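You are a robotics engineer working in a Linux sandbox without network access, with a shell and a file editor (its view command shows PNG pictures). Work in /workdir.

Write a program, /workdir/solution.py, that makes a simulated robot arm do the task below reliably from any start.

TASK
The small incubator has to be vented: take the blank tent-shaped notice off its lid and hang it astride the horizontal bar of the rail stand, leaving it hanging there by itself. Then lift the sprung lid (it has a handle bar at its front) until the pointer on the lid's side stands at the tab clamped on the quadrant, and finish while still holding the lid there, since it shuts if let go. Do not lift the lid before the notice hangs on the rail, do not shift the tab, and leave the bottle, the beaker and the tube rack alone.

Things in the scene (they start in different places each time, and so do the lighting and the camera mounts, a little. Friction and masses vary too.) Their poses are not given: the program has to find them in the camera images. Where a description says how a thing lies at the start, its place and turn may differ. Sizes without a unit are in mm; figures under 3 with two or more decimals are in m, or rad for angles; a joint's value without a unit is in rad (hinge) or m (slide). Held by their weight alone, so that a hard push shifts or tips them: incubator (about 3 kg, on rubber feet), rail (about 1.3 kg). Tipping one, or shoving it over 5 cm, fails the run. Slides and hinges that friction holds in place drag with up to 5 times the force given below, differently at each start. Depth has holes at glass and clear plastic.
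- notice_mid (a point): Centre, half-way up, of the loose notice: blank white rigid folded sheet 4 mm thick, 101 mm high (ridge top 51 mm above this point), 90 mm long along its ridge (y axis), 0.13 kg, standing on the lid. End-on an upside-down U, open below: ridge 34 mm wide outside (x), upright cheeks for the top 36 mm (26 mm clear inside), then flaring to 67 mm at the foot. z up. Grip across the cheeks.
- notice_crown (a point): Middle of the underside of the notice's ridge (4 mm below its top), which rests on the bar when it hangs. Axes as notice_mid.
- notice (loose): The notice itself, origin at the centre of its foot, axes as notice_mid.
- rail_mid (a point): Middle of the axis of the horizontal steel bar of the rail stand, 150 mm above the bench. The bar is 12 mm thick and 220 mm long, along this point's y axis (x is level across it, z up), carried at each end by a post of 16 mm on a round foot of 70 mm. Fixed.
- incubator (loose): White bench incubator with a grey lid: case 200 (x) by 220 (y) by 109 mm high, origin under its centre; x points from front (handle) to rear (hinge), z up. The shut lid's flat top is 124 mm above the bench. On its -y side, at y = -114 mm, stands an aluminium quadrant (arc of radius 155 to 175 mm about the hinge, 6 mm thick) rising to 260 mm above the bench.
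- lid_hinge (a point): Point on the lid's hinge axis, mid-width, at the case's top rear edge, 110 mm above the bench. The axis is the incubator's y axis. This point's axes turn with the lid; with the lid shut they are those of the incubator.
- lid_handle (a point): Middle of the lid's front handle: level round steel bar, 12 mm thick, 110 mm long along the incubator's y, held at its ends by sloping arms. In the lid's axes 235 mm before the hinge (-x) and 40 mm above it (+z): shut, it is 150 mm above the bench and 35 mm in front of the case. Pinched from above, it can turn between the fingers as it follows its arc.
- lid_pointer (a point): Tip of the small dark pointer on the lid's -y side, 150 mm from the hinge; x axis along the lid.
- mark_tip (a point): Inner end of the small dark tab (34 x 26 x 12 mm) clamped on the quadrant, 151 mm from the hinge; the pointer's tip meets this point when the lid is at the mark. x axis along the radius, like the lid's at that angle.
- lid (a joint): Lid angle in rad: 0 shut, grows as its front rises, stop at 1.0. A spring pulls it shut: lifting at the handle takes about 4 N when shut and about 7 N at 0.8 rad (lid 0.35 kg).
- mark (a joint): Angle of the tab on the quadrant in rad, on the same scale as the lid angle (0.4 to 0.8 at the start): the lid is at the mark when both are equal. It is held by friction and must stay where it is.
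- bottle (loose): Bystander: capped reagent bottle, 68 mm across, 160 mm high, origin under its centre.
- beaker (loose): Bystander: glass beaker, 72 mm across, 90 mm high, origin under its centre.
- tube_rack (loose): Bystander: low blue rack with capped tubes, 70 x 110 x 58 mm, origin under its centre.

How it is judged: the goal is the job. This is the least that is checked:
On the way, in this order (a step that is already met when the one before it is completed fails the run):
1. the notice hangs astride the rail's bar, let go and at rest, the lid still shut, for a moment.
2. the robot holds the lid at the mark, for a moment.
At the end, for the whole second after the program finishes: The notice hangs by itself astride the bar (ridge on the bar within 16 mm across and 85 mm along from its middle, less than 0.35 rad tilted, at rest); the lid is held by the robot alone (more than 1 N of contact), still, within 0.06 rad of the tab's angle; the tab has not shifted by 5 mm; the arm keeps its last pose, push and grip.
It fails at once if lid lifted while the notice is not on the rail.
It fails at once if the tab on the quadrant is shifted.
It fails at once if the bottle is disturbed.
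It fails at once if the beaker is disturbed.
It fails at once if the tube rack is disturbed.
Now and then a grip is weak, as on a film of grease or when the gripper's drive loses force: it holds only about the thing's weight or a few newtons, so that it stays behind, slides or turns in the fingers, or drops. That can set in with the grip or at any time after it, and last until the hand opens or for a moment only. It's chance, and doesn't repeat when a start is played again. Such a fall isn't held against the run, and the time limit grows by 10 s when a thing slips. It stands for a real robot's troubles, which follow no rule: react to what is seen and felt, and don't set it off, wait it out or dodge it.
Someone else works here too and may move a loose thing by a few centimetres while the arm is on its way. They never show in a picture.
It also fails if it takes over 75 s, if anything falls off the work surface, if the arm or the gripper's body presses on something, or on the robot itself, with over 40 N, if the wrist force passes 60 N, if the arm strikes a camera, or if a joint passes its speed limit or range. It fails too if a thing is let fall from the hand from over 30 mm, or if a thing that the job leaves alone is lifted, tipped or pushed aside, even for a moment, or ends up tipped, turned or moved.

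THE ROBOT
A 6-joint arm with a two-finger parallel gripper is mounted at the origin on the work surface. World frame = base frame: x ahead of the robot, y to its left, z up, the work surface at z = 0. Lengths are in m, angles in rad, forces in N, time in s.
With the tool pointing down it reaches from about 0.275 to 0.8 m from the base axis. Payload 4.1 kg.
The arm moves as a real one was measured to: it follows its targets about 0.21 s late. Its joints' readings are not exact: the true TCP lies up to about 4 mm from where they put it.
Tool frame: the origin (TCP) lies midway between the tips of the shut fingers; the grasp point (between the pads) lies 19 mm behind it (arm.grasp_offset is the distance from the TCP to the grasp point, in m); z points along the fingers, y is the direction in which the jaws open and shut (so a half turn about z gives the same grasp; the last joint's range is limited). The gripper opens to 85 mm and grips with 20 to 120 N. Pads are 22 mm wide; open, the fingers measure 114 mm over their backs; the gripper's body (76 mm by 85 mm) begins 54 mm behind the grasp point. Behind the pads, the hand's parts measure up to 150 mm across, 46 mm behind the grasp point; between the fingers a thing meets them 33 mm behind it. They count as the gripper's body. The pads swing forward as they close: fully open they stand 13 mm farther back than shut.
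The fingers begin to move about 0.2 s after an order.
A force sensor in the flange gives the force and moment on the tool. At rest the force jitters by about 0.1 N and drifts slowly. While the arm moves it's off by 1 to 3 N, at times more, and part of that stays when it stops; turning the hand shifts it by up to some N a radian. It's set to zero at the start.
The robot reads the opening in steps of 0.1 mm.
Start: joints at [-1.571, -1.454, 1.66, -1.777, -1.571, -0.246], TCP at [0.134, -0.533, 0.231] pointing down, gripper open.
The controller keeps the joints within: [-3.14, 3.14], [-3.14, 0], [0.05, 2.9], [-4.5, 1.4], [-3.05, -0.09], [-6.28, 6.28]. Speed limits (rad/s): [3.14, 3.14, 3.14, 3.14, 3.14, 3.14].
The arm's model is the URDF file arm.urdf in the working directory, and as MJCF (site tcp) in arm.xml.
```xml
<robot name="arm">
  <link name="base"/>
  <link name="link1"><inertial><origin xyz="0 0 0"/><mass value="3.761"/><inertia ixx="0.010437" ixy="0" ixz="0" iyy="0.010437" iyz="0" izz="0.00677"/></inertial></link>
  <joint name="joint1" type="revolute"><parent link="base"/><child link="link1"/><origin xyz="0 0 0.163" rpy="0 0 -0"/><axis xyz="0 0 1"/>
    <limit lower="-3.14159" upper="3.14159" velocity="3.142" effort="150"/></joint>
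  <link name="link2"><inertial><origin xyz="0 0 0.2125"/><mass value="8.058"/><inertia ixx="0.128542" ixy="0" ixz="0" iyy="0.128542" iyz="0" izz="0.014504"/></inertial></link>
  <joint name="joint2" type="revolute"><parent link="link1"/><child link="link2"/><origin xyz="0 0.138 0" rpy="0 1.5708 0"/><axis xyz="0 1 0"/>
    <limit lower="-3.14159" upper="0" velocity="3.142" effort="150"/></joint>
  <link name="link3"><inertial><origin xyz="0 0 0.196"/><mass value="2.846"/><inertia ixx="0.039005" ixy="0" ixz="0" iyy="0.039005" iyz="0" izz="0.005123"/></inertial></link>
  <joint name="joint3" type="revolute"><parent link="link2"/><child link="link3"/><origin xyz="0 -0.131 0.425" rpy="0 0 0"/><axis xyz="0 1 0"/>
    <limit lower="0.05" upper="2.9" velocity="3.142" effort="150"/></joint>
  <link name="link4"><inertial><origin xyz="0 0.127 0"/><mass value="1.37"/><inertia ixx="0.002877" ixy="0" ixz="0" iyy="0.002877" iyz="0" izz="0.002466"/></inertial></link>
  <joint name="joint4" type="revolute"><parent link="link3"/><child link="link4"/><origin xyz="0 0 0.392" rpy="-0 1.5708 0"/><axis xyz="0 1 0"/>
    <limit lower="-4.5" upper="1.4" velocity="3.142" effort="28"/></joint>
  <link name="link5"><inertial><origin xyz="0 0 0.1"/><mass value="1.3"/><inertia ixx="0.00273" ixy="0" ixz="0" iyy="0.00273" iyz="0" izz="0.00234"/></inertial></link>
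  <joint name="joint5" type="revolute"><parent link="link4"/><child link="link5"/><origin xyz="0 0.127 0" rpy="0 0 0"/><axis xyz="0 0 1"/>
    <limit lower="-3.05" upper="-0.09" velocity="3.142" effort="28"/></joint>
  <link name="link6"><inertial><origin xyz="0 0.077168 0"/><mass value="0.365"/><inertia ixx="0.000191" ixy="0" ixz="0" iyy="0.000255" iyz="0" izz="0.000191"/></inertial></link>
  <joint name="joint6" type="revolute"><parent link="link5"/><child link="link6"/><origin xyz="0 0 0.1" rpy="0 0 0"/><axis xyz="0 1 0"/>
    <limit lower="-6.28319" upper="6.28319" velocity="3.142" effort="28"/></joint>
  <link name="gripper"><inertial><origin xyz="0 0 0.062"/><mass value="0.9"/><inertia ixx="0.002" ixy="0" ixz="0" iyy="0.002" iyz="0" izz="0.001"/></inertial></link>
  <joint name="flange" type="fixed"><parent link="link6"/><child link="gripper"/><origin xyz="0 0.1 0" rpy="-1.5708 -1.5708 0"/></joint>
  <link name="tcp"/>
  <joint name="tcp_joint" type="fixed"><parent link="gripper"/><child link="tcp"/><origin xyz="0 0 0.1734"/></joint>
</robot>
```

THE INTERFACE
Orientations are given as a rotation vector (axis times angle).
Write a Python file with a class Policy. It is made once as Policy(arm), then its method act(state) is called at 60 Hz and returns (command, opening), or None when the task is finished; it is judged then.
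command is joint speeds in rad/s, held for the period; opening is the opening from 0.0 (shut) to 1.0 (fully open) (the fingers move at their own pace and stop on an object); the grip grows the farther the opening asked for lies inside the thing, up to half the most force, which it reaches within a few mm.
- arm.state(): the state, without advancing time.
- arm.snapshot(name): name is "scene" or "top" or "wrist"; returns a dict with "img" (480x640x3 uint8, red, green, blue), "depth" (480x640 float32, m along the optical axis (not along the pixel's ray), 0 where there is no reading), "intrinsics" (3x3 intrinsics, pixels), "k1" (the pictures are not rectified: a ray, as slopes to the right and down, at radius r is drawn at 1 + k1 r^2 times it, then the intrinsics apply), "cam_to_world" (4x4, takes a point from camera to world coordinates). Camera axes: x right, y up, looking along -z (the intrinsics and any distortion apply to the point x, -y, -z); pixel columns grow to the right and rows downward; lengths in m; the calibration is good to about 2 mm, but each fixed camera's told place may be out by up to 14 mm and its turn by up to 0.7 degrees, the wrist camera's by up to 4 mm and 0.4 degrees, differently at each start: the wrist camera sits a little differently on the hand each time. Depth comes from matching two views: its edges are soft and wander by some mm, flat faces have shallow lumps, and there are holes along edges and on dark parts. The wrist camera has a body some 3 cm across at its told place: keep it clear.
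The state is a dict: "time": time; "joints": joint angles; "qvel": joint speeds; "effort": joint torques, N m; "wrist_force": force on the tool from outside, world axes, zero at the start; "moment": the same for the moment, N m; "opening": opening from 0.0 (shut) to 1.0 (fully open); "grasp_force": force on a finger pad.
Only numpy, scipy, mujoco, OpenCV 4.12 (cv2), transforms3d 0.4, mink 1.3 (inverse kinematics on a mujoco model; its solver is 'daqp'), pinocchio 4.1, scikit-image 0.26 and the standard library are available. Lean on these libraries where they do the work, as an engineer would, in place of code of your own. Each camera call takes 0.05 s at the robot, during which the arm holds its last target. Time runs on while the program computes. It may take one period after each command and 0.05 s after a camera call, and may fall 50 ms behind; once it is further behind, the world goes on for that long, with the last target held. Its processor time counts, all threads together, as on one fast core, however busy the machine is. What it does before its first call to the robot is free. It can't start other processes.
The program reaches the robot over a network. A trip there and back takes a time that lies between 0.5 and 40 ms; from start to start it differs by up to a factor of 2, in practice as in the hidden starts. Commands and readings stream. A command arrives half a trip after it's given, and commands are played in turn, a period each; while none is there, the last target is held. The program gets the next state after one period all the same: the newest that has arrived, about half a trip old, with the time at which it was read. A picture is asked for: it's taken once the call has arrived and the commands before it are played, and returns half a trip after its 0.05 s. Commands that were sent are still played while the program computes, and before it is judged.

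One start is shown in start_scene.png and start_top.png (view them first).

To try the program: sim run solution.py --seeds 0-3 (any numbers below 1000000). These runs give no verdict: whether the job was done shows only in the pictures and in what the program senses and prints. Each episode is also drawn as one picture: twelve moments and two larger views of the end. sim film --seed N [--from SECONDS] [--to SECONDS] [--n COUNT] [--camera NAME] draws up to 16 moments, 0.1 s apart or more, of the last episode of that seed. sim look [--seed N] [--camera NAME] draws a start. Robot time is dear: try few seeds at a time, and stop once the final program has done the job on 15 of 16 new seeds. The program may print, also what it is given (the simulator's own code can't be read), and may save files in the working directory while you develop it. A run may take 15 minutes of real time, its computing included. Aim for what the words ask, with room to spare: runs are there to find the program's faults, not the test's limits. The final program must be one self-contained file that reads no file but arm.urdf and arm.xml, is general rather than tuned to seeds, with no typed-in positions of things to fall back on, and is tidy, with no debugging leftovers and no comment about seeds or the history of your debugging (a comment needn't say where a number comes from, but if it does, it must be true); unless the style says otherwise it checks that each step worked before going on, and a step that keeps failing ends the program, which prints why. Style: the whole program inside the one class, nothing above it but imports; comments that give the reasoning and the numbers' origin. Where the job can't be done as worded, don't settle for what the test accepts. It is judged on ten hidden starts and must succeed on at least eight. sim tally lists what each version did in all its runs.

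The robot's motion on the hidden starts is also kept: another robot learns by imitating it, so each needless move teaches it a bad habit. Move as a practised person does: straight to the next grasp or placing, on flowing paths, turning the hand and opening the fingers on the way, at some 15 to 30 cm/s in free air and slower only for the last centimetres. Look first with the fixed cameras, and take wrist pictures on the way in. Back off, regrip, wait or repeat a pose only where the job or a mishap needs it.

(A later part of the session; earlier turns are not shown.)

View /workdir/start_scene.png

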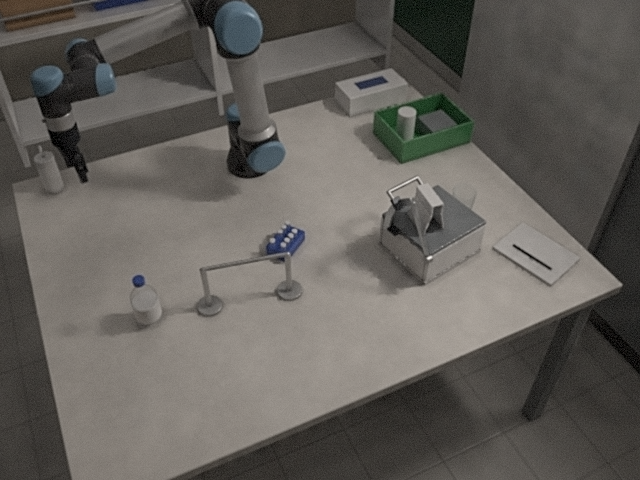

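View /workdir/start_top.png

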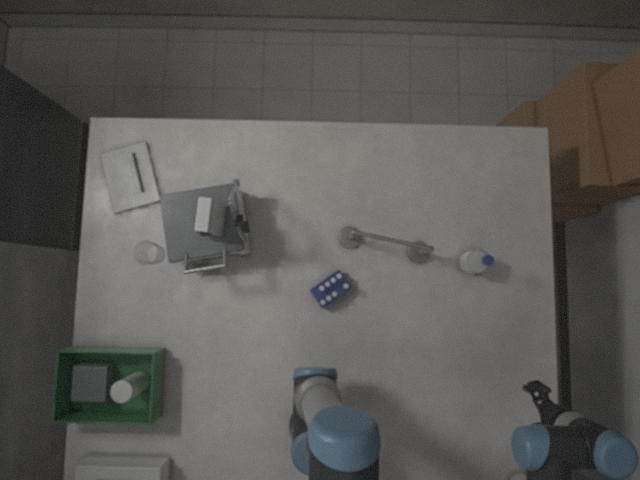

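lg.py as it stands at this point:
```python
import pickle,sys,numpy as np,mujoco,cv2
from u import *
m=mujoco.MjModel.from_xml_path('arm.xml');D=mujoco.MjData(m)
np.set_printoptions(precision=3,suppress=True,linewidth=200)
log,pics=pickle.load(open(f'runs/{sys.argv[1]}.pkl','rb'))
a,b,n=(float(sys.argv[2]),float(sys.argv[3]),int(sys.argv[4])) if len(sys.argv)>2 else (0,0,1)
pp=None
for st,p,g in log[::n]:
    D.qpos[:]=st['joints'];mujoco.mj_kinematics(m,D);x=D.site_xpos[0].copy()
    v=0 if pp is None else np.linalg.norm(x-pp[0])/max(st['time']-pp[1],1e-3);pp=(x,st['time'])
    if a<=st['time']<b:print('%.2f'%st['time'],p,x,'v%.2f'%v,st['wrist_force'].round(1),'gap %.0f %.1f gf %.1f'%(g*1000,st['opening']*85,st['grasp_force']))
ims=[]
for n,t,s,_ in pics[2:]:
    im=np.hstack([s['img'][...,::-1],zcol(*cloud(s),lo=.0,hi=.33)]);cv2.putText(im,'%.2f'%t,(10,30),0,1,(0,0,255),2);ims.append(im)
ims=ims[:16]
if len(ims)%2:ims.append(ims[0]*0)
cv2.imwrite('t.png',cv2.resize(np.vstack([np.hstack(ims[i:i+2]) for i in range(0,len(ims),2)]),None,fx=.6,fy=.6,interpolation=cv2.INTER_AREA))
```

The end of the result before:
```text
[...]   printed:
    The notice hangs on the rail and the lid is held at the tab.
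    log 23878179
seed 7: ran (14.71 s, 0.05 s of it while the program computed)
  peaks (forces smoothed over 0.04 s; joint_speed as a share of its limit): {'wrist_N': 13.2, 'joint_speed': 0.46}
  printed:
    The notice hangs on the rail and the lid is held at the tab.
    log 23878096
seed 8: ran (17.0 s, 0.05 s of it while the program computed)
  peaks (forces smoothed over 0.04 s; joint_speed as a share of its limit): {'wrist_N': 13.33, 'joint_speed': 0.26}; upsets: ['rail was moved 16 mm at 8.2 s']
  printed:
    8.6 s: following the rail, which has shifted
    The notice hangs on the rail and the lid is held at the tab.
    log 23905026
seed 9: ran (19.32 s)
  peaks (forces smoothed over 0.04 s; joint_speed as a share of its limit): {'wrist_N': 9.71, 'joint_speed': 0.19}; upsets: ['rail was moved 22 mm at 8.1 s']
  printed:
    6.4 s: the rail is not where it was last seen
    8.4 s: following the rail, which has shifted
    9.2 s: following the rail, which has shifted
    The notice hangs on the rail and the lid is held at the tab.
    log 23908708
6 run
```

```bash
cd /workdir; for r in 23878218 23877767 23905026 23908708; do echo == $r; tail -n +6 notes/$r.txt | grep -v hold; done; python lg.py 23878218 10.5 14 6; python lg.py 23905026 7.8 9.6 6;  python lg.py 23908708 5.6 10.6 8
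```

View /workdir/t.png

```text
== 23878218
   [3.42] measure_tab -> 0.4815  (0 ms)
   [3.42] track_incubator -> True [ 0.6046  0.1539 -0.0056 -0.2342] (8 ms)
   [3.42] find_notice -> [0.6392 0.1176 0.2198 1.2248]  (4 ms)
   [3.62] measure_tab -> 0.4665  (0 ms)
   [3.62] track_incubator -> True [ 0.6049  0.1541 -0.0055 -0.1838] (8 ms)
   [3.62] find_notice -> [0.6393 0.1176 0.2199 1.232 ]  (7 ms)
   [4.22] measure_tab -> 0.4657  (0 ms)
   [4.22] track_incubator -> True [ 0.6077  0.1544 -0.0053 -0.2039] (9 ms)
   [4.22] find_notice -> [0.6385 0.1173 0.2202 1.2284]  (8 ms)
   [6.56] track_rail -> True [ 0.6515 -0.1716  0.1498  1.3122] (0 ms)
   [6.84] track_rail -> True [ 0.6529 -0.1677  0.15    1.3103] (4 ms)
   [7.76] track_rail -> True [ 0.6527 -0.1676  0.1505  1.3138] (4 ms)
   [8.11] find_notice -> [ 0.6524 -0.1683  0.1548  1.3391]  (4 ms)
   [10.12] measure_tab -> 0.4803  (0 ms)
   [10.12] track_incubator -> True [ 0.6032  0.1557 -0.006  -0.2112] (5 ms)
   [10.60] measure_tab -> 0.4799  (0 ms)
   [10.60] track_incubator -> True [ 0.6031  0.1563 -0.0059 -0.2049] (6 ms)
   [11.22] measure_tab -> None  (0 ms)
   [11.22] track_incubator -> True [ 0.6027  0.155  -0.0057 -0.2063] (7 ms)
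   [13.20] measure_lid -> 0.4741  (0 ms)
   [13.20] measure_tab -> None  (3 ms)
   [13.65] measure_lid -> 0.4771  (1 ms)
   [13.65] measure_tab -> None  (0 ms)
== 23877767
   [2.22] measure_tab -> 0.4469  (0 ms)
   [2.22] track_incubator -> True [ 0.5415 -0.3057 -0.0039 -0.1115] (6 ms)
   [2.22] find_notice -> [ 0.5572 -0.2851  0.2212  2.084 ]  (4 ms)
   [2.51] measure_tab -> 0.4445  (0 ms)
   [2.51] track_incubator -> True [ 0.5422 -0.3065 -0.0038 -0.1072] (4 ms)
   [2.51] find_notice -> [ 0.5575 -0.2859  0.2215  2.0914]  (6 ms)
   [3.11] measure_tab -> None  (0 ms)
   [3.11] track_incubator -> True [ 0.5433 -0.3064 -0.0036 -0.104 ] (7 ms)
   [3.11] find_notice -> [ 0.5585 -0.2852  0.2217  2.1001]  (4 ms)
   [6.03] track_rail -> False [0.6817 0.2371 0.156  1.1922] (4 ms)
   [6.31] track_rail -> True [0.6862 0.2589 0.1523 1.2013] (0 ms)
   [7.21] track_rail -> True [0.6856 0.2592 0.1525 1.2044] (0 ms)
   [7.56] find_notice -> [0.6853 0.2594 0.1564 1.2342]  (6 ms)
   [10.34] measure_tab -> None  (0 ms)
   [10.34] track_incubator -> True [ 0.5379 -0.3064 -0.0045 -0.1112] (7 ms)
   [10.80] measure_tab -> None  (4 ms)
   [10.80] track_incubator -> True [ 0.5383 -0.3058 -0.0046 -0.1096] (8 ms)
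   [11.40] measure_tab -> None  (0 ms)
   [11.40] track_incubator -> True [ 0.5382 -0.3065 -0.0044 -0.1119] (6 ms)
   [13.33] measure_lid -> 0.4405  (2 ms)
   [13.33] measure_tab -> None  (0 ms)
   [13.78] measure_lid -> 0.4433  (1 ms)
   [13.78] measure_tab -> None  (0 ms)
== 23905026
   [3.55] measure_tab -> 0.538  (4 ms)
   [3.55] track_incubator -> True [ 0.5276  0.1766 -0.002   0.1377] (8 ms)
   [3.55] find_notice -> [0.5522 0.1994 0.2233 1.6589]  (4 ms)
   [3.81] measure_tab -> 0.5327  (4 ms)
   [3.81] track_incubator -> True [ 0.528   0.1765 -0.0018  0.1496] (9 ms)
   [3.81] find_notice -> [0.5519 0.1998 0.2236 1.6502]  (4 ms)
   [4.41] measure_tab -> None  (0 ms)
   [4.41] track_incubator -> True [ 0.5294  0.1769 -0.0014  0.1411] (6 ms)
   [4.41] find_notice -> [0.552  0.1998 0.224  1.6331]  (8 ms)
   [7.41] track_rail -> True [ 0.6196 -0.3288  0.1535  1.4632] (0 ms)
   [7.66] track_rail -> True [ 0.6211 -0.3169  0.1535  1.4681] (0 ms)
   [8.57] track_rail -> True [ 0.6281 -0.3177  0.1541  1.4661] (0 ms)
   [9.28] track_rail -> True [ 0.629  -0.3178  0.1542  1.4597] (0 ms)
   [9.63] find_notice -> [ 0.6283 -0.318   0.1586  1.4372]  (4 ms)
   [12.13] measure_tab -> 0.5313  (0 ms)
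   [12.13] track_incubator -> True [ 0.5265  0.1765 -0.0029  0.166 ] (6 ms)
   [12.60] measure_tab -> None  (0 ms)
   [12.60] track_incubator -> True [ 0.5261  0.1761 -0.003   0.1444] (7 ms)
   [13.18] measure_tab -> None  (0 ms)
   [13.18] track_incubator -> True [ 0.5264  0.1755 -0.0024  0.1436] (7 ms)
   [15.25] measure_lid -> 0.5262  (0 ms)
   [15.25] measure_tab -> 0.543  (3 ms)
   [15.70] measure_lid -> 0.5292  (0 ms)
   [15.70] measure_tab -> 0.5433  (0 ms)
== 23908708
   [2.33] measure_tab -> 0.8086  (3 ms)
   [2.33] track_incubator -> True [ 0.5453 -0.2924 -0.0009  0.1475] (12 ms)
   [2.33] find_notice -> [ 0.5505 -0.2649  0.2242  1.8306]  (4 ms)
   [2.62] measure_tab -> None  (0 ms)
   [2.62] track_incubator -> True [ 0.5462 -0.2926 -0.0006  0.1535] (7 ms)
   [2.62] find_notice -> [ 0.55   -0.2655  0.2245  1.8482]  (4 ms)
   [3.21] measure_tab -> None  (0 ms)
   [3.21] track_incubator -> True [ 0.5469 -0.2927 -0.0005  0.1273] (6 ms)
   [3.21] find_notice -> [ 0.5499 -0.2645  0.2246  1.8562]  (8 ms)
   [6.09] track_rail -> False [0.5843 0.265  0.156  1.8868] (3 ms)
   [6.38] track_rail -> True [0.5591 0.2821 0.1551 1.8979] (3 ms)
   [7.09] track_rail -> True [0.5665 0.2577 0.1555 1.905 ] (0 ms)
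   [7.53] track_rail -> True [0.566  0.2575 0.1553 1.9111] (0 ms)
   [8.44] track_rail -> True [0.5593 0.2552 0.1564 1.9112] (0 ms)
   [9.15] track_rail -> True [0.5546 0.2535 0.1554 1.9116] (0 ms)
   [9.85] track_rail -> True [0.5547 0.2535 0.1555 1.9091] (0 ms)
   [10.20] find_notice -> [0.5534 0.2541 0.1592 1.9186]  (4 ms)
   [12.85] measure_tab -> None  (0 ms)
   [12.85] track_incubator -> True [ 0.5441 -0.2929 -0.0014  0.1378] (8 ms)
   [13.32] measure_tab -> None  (4 ms)
   [13.32] track_incubator -> True [ 0.5436 -0.2916 -0.0016  0.1424] (10 ms)
   [13.90] measure_tab -> None  (0 ms)
   [13.90] track_incubator -> True [ 0.5438 -0.2922 -0.0014  0.1347] (6 ms)
   [16.38] measure_lid -> 0.8022  (0 ms)
   [16.38] measure_tab -> 0.8272  (3 ms)
   [16.84] measure_lid -> 0.805  (0 ms)
   [16.84] measure_tab -> 0.8271  (0 ms)
   [17.56] measure_lid -> 0.8263  (0 ms)
   [17.56] measure_tab -> 0.8278  (3 ms)
   [18.02] measure_lid -> 0.8274  (0 ms)
   [18.02] measure_tab -> 0.8267  (3 ms)
10.51 [ 0.471  0.184  0.19  -1.782] [0.476 0.179 0.233] v0.19 [-1.8  1.9 -1.6] gap 40 40.1 gf 0.0
10.67 [ 0.471  0.184  0.17  -1.782] [0.473 0.183 0.204] v0.19 [-1.1  1.5  0.1] gap 40 40.0 gf 0.0
10.77 [ 0.471  0.184  0.151 -1.779] [0.472 0.184 0.189] v0.15 [-0.2  0.7 -0.1] gap 40 40.0 gf 0.0
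10.87 [ 0.471  0.184  0.137 -1.777] [0.472 0.184 0.172] v0.17 [-1.2  2.   0.4] gap 40 40.0 gf 0.0
10.97 [ 0.471  0.184  0.129 -1.776] [0.472 0.184 0.156] v0.16 [0.5 1.9 0.8] gap 40 40.0 gf 0.0
11.07 [ 0.471  0.184  0.126 -1.776] [0.471 0.184 0.143] v0.13 [-0.5  3.1  0.8] gap 40 40.0 gf 0.0
11.17 [ 0.471  0.184  0.125 -1.776] [0.471 0.184 0.134] v0.09 [-0.6  1.4  0.2] gap 10 40.0 gf 0.0
11.32 [ 0.471  0.184  0.125 -1.776] [0.471 0.184 0.127] v0.04 [-0.8  2.  -0.5] gap 10 40.0 gf 0.0
11.42 [ 0.471  0.184  0.125 -1.776] [0.471 0.184 0.126] v0.01 [-1.   2.2  0. ] gap 10 40.0 gf 0.0
11.52 [ 0.471  0.184  0.125 -1.776] [0.471 0.184 0.125] v0.01 [-0.4  2.2 -0.1] gap 10 26.7 gf 0.0
11.62 [ 0.471  0.184  0.125 -1.776] [0.471 0.184 0.125] v0.00 [-7.9  2.9  4.7] gap 10 11.9 gf 5.6
11.72 [ 0.471  0.184  0.126 -1.776] [0.471 0.184 0.125] v0.00 [-4.7  2.2  2.6] gap 10 10.7 gf 34.4
11.82 [ 0.471  0.184  0.128 -1.776] [0.471 0.184 0.125] v0.00 [-2.9  2.1  1.2] gap 10 10.7 gf 34.3
11.92 [ 0.472  0.183  0.135 -1.776] [0.471 0.184 0.126] v0.01 [ 0.9  2.7 -4.1] gap 10 10.7 gf 34.0
12.02 [ 0.475  0.183  0.147 -1.776] [0.471 0.184 0.129] v0.03 [ 2.2  2.4 -4.8] gap 10 10.7 gf 34.0
12.12 [ 0.479  0.182  0.161 -1.776] [0.473 0.183 0.136] v0.07 [ 1.   2.7 -6.3] gap 10 10.7 gf 33.9
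12.22 [ 0.485  0.181  0.176 -1.776] [0.475 0.183 0.146] v0.10 [-3.7  2.8 -6. ] gap 10 10.7 gf 33.9
12.32 [ 0.491  0.18   0.191 -1.776] [0.479 0.182 0.158] v0.13 [-9.3  3.  -3.4] gap 10 10.7 gf 33.9
12.42 [ 0.498  0.178  0.206 -1.776] [0.484 0.181 0.173] v0.15 [-11.4   1.2  -3.4] gap 10 10.7 gf 33.8
12.52 [ 0.504  0.177  0.218 -1.776] [0.49  0.18  0.187] v0.16 [-8.8  1.3 -3.6] gap 10 10.7 gf 33.5
12.62 [ 0.509  0.175  0.226 -1.776] [0.496 0.179 0.201] v0.16 [-3.4  3.  -5.6] gap 10 10.7 gf 33.2
12.72 [ 0.513  0.175  0.231 -1.776] [0.502 0.177 0.213] v0.13 [ 2.8  3.7 -9.8] gap 10 10.7 gf 32.8
12.82 [ 0.514  0.175  0.232 -1.776] [0.508 0.176 0.222] v0.10 [  5.1   3.5 -10.7] gap 10 10.7 gf 32.7
12.92 [ 0.515  0.175  0.232 -1.776] [0.511 0.175 0.227] v0.06 [  4.7   2.7 -12. ] gap 10 10.7 gf 32.6
13.02 [ 0.515  0.175  0.231 -1.776] [0.513 0.175 0.229] v0.03 [ 0.2  3.2 -8.4] gap 10 10.7 gf 32.8
13.12 [ 0.515  0.175  0.231 -1.776] [0.514 0.175 0.23 ] v0.01 [-4.5  2.  -5.8] gap 10 10.7 gf 33.1
13.27 [ 0.515  0.175  0.231 -1.776] [0.514 0.175 0.231] v0.00 [-8.3  1.8 -2.9] gap 10 10.7 gf 33.4
13.37 [ 0.515  0.175  0.231 -1.776] [0.514 0.175 0.231] v0.00 [-8.9  2.1 -2.8] gap 10 10.7 gf 33.4
13.47 [ 0.515  0.175  0.231 -1.776] [0.514 0.175 0.231] v0.00 [-8.8  1.6 -2.4] gap 10 10.7 gf 33.4
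13.57 [ 0.515  0.175  0.231 -1.776] [0.514 0.175 0.231] v0.00 [-9.   1.7 -2.6] gap 10 10.7 gf 33.5
7.81 [ 0.62  -0.325  0.215 -1.677] [ 0.622 -0.326  0.255] v0.16 [-0.6  2.   0.9] gap 22 33.5 gf 29.8
7.91 [ 0.621 -0.319  0.195 -1.674] [ 0.621 -0.326  0.238] v0.17 [-1.4  1.  -1. ] gap 22 33.5 gf 29.8
8.01 [ 0.621 -0.317  0.175 -1.673] [ 0.621 -0.324  0.219] v0.19 [-2.   2.4  0.8] gap 22 33.5 gf 29.8
8.11 [ 0.621 -0.317  0.157 -1.673] [ 0.621 -0.321  0.199] v0.20 [-2.5  3.3 -0.1] gap 22 33.5 gf 29.8
8.21 [ 0.621 -0.317  0.142 -1.673] [ 0.622 -0.319  0.18 ] v0.20 [-2.9  0.1 -0.4] gap 22 33.5 gf 29.8
8.31 [ 0.621 -0.317  0.132 -1.673] [ 0.621 -0.318  0.162] v0.18 [-0.9  1.9 -0.4] gap 22 33.5 gf 29.8
8.41 [ 0.621 -0.317  0.128 -1.673] [ 0.621 -0.317  0.147] v0.14 [ 0.9  1.3 -1.7] gap 22 33.5 gf 29.3
8.51 [ 0.621 -0.317  0.127 -1.673] [ 0.621 -0.317  0.137] v0.10 [ 0.6  1.9 -0.8] gap 22 33.5 gf 29.4
8.66 [ 0.622 -0.317  0.127 -1.674] [ 0.621 -0.317  0.13 ] v0.05 [ 0.7  2.  -0.4] gap 22 33.5 gf 29.4
8.76 [ 0.625 -0.317  0.127 -1.674] [ 0.621 -0.317  0.129] v0.02 [-0.5  2.5 -0.6] gap 22 33.5 gf 29.3
8.86 [ 0.627 -0.318  0.127 -1.675] [ 0.622 -0.317  0.128] v0.01 [-1.7  2.3 -0.4] gap 22 33.5 gf 29.3
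8.96 [ 0.628 -0.318  0.127 -1.676] [ 0.625 -0.317  0.128] v0.02 [-1.   1.5  0.6] gap 22 33.5 gf 29.4
9.06 [ 0.628 -0.318  0.127 -1.676] [ 0.626 -0.318  0.128] v0.02 [-1.7  1.9  1.2] gap 22 33.5 gf 29.5
9.16 [ 0.628 -0.318  0.127 -1.676] [ 0.627 -0.318  0.128] v0.01 [-2.   1.6  1.5] gap 22 33.5 gf 29.5
9.31 [ 0.628 -0.318  0.127 -1.676] [ 0.628 -0.318  0.128] v0.00 [-2.5  1.8  1.1] gap 60 33.5 gf 29.5
9.41 [ 0.628 -0.318  0.127 -1.676] [ 0.628 -0.318  0.128] v0.00 [-2.1  2.   1.6] gap 60 33.5 gf 29.5
9.51 [ 0.628 -0.318  0.127 -1.676] [ 0.628 -0.318  0.127] v0.00 [-2.   2.3  0.1] gap 60 36.9 gf 0.0
5.72 [ 0.579  0.178  0.287 -1.261] [0.576 0.116 0.287] v0.28 [ 1.  -3.2 -1.6] gap 22 33.0 gf 61.4
5.86 [ 0.581  0.215  0.287 -1.258] [0.578 0.153 0.287] v0.28 [ 0.9  0.1 -3.1] gap 22 33.0 gf 61.4
5.99 [ 0.583  0.244  0.283 -1.256] [0.58  0.19  0.287] v0.28 [ 1.6  1.4 -1.6] gap 22 33.0 gf 61.4
6.17 [ 0.584  0.26   0.27  -1.255] [0.583 0.231 0.283] v0.23 [ 0.4  0.2 -2.2] gap 22 33.0 gf 61.4
6.31 [ 0.584  0.265  0.248 -1.255] [0.584 0.249 0.276] v0.15 [ 0.1  1.  -0.5] gap 22 33.0 gf 61.4
6.49 [ 0.584  0.266  0.238 -1.255] [0.584 0.261 0.256] v0.13 [ 1.5  1.4 -1.3] gap 22 33.0 gf 61.4
6.62 [ 0.583  0.266  0.252 -1.254] [0.584 0.264 0.244] v0.09 [-0.5  0.8 -3.2] gap 22 33.0 gf 61.4
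6.76 [ 0.573  0.273  0.268 -1.25 ] [0.583 0.266 0.247] v0.03 [ 0.9 -0.3 -3.3] gap 22 33.0 gf 61.4
6.89 [ 0.561  0.281  0.272 -1.245] [0.578 0.27  0.259] v0.10 [ 0.8 -0.  -2.3] gap 22 33.0 gf 61.4
7.03 [ 0.559  0.282  0.272 -1.244] [0.568 0.276 0.267] v0.11 [-0.1  0.  -2.7] gap 22 33.0 gf 61.4
7.21 [ 0.559  0.282  0.271 -1.244] [0.561 0.281 0.271] v0.05 [ 0.4 -0.2 -1.8] gap 22 33.0 gf 61.4
7.34 [ 0.56   0.281  0.263 -1.243] [0.56  0.282 0.271] v0.01 [ 0.2 -0.1 -1.5] gap 22 33.0 gf 61.4
7.47 [ 0.56   0.278  0.246 -1.242] [0.56  0.281 0.266] v0.03 [-1.2  0.  -1.2] gap 22 33.0 gf 61.4
7.66 [ 0.562  0.273  0.221 -1.24 ] [0.56  0.279 0.252] v0.08 [-0.9 -0.3 -0.3] gap 22 33.0 gf 61.4
7.79 [ 0.563  0.269  0.195 -1.235] [0.561 0.276 0.234] v0.13 [ 0.4  0.1 -1.7] gap 22 33.0 gf 61.4
7.92 [ 0.564  0.264  0.169 -1.232] [0.562 0.272 0.211] v0.18 [-0.2  0.5 -2.2] gap 22 33.0 gf 61.4
8.06 [ 0.565  0.26   0.147 -1.231] [0.564 0.267 0.185] v0.19 [ 1.5  0.8 -1.5] gap 22 33.0 gf 61.4
8.19 [ 0.566  0.258  0.134 -1.231] [0.564 0.263 0.162] v0.18 [-2.  -2.2 -1.2] gap 22 33.0 gf 61.6
8.32 [ 0.566  0.258  0.13  -1.231] [0.565 0.26  0.144] v0.13 [-2.9 -1.  -1.7] gap 22 33.0 gf 61.5
8.51 [ 0.566  0.257  0.13  -1.231] [0.566 0.258 0.133] v0.06 [-2.8 -0.7 -1. ] gap 22 33.0 gf 61.5
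8.64 [ 0.562  0.256  0.13  -1.23 ] [0.565 0.258 0.13 ] v0.02 [-2.6 -0.1 -1. ] gap 22 33.0 gf 61.5
8.78 [ 0.559  0.255  0.13  -1.23 ] [0.563 0.257 0.13 ] v0.02 [-2.   0.  -2.1] gap 22 33.0 gf 61.3
8.91 [ 0.559  0.255  0.13  -1.23 ] [0.561 0.256 0.13 ] v0.02 [ 1.2  0.4 -1.5] gap 22 33.0 gf 61.4
9.04 [ 0.559  0.255  0.13  -1.23 ] [0.56  0.255 0.13 ] v0.01 [ 0.2 -0.2 -2.4] gap 22 33.0 gf 61.4
9.23 [ 0.559  0.255  0.13  -1.23 ] [0.559 0.255 0.13 ] v0.00 [ 0.3 -0.  -1.9] gap 22 33.0 gf 61.4
9.37 [ 0.556  0.254  0.13  -1.23 ] [0.559 0.255 0.13 ] v0.00 [ 0.6  0.4 -2. ] gap 22 33.0 gf 61.4
9.50 [ 0.555  0.253  0.13  -1.23 ] [0.557 0.254 0.13 ] v0.01 [-0.2 -0.2 -2.1] gap 22 33.0 gf 61.4
9.63 [ 0.555  0.253  0.13  -1.23 ] [0.556 0.254 0.13 ] v0.01 [ 0.1  0.2 -1.9] gap 22 33.0 gf 61.4
9.77 [ 0.555  0.253  0.13  -1.23 ] [0.555 0.254 0.13 ] v0.01 [ 0.   0.2 -1.6] gap 22 33.0 gf 61.4
9.95 [ 0.555  0.253  0.13  -1.23 ] [0.555 0.253 0.13 ] v0.00 [ 0.3  0.2 -1.9] gap 60 33.0 gf 61.4
10.08 [ 0.555  0.253  0.13  -1.23 ] [0.555 0.253 0.13 ] v0.00 [-0.3  0.1 -0.3] gap 60 36.5 gf 0.0
10.27 [ 0.555  0.253  0.13  -1.23 ] [0.555 0.253 0.13 ] v0.00 [ 0.2  0.3 -0.2] gap 60 59.8 gf 0.0
10.40 [ 0.555  0.253  0.137 -1.23 ] [0.555 0.253 0.13 ] v0.00 [ 0.4  0.3 -0.8] gap 60 60.0 gf 0.0
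10.53 [ 0.555  0.253  0.157 -1.23 ] [0.554 0.253 0.134] v0.03 [-0.3  0.2 -0.9] gap 60 60.0 gf 0.0
```

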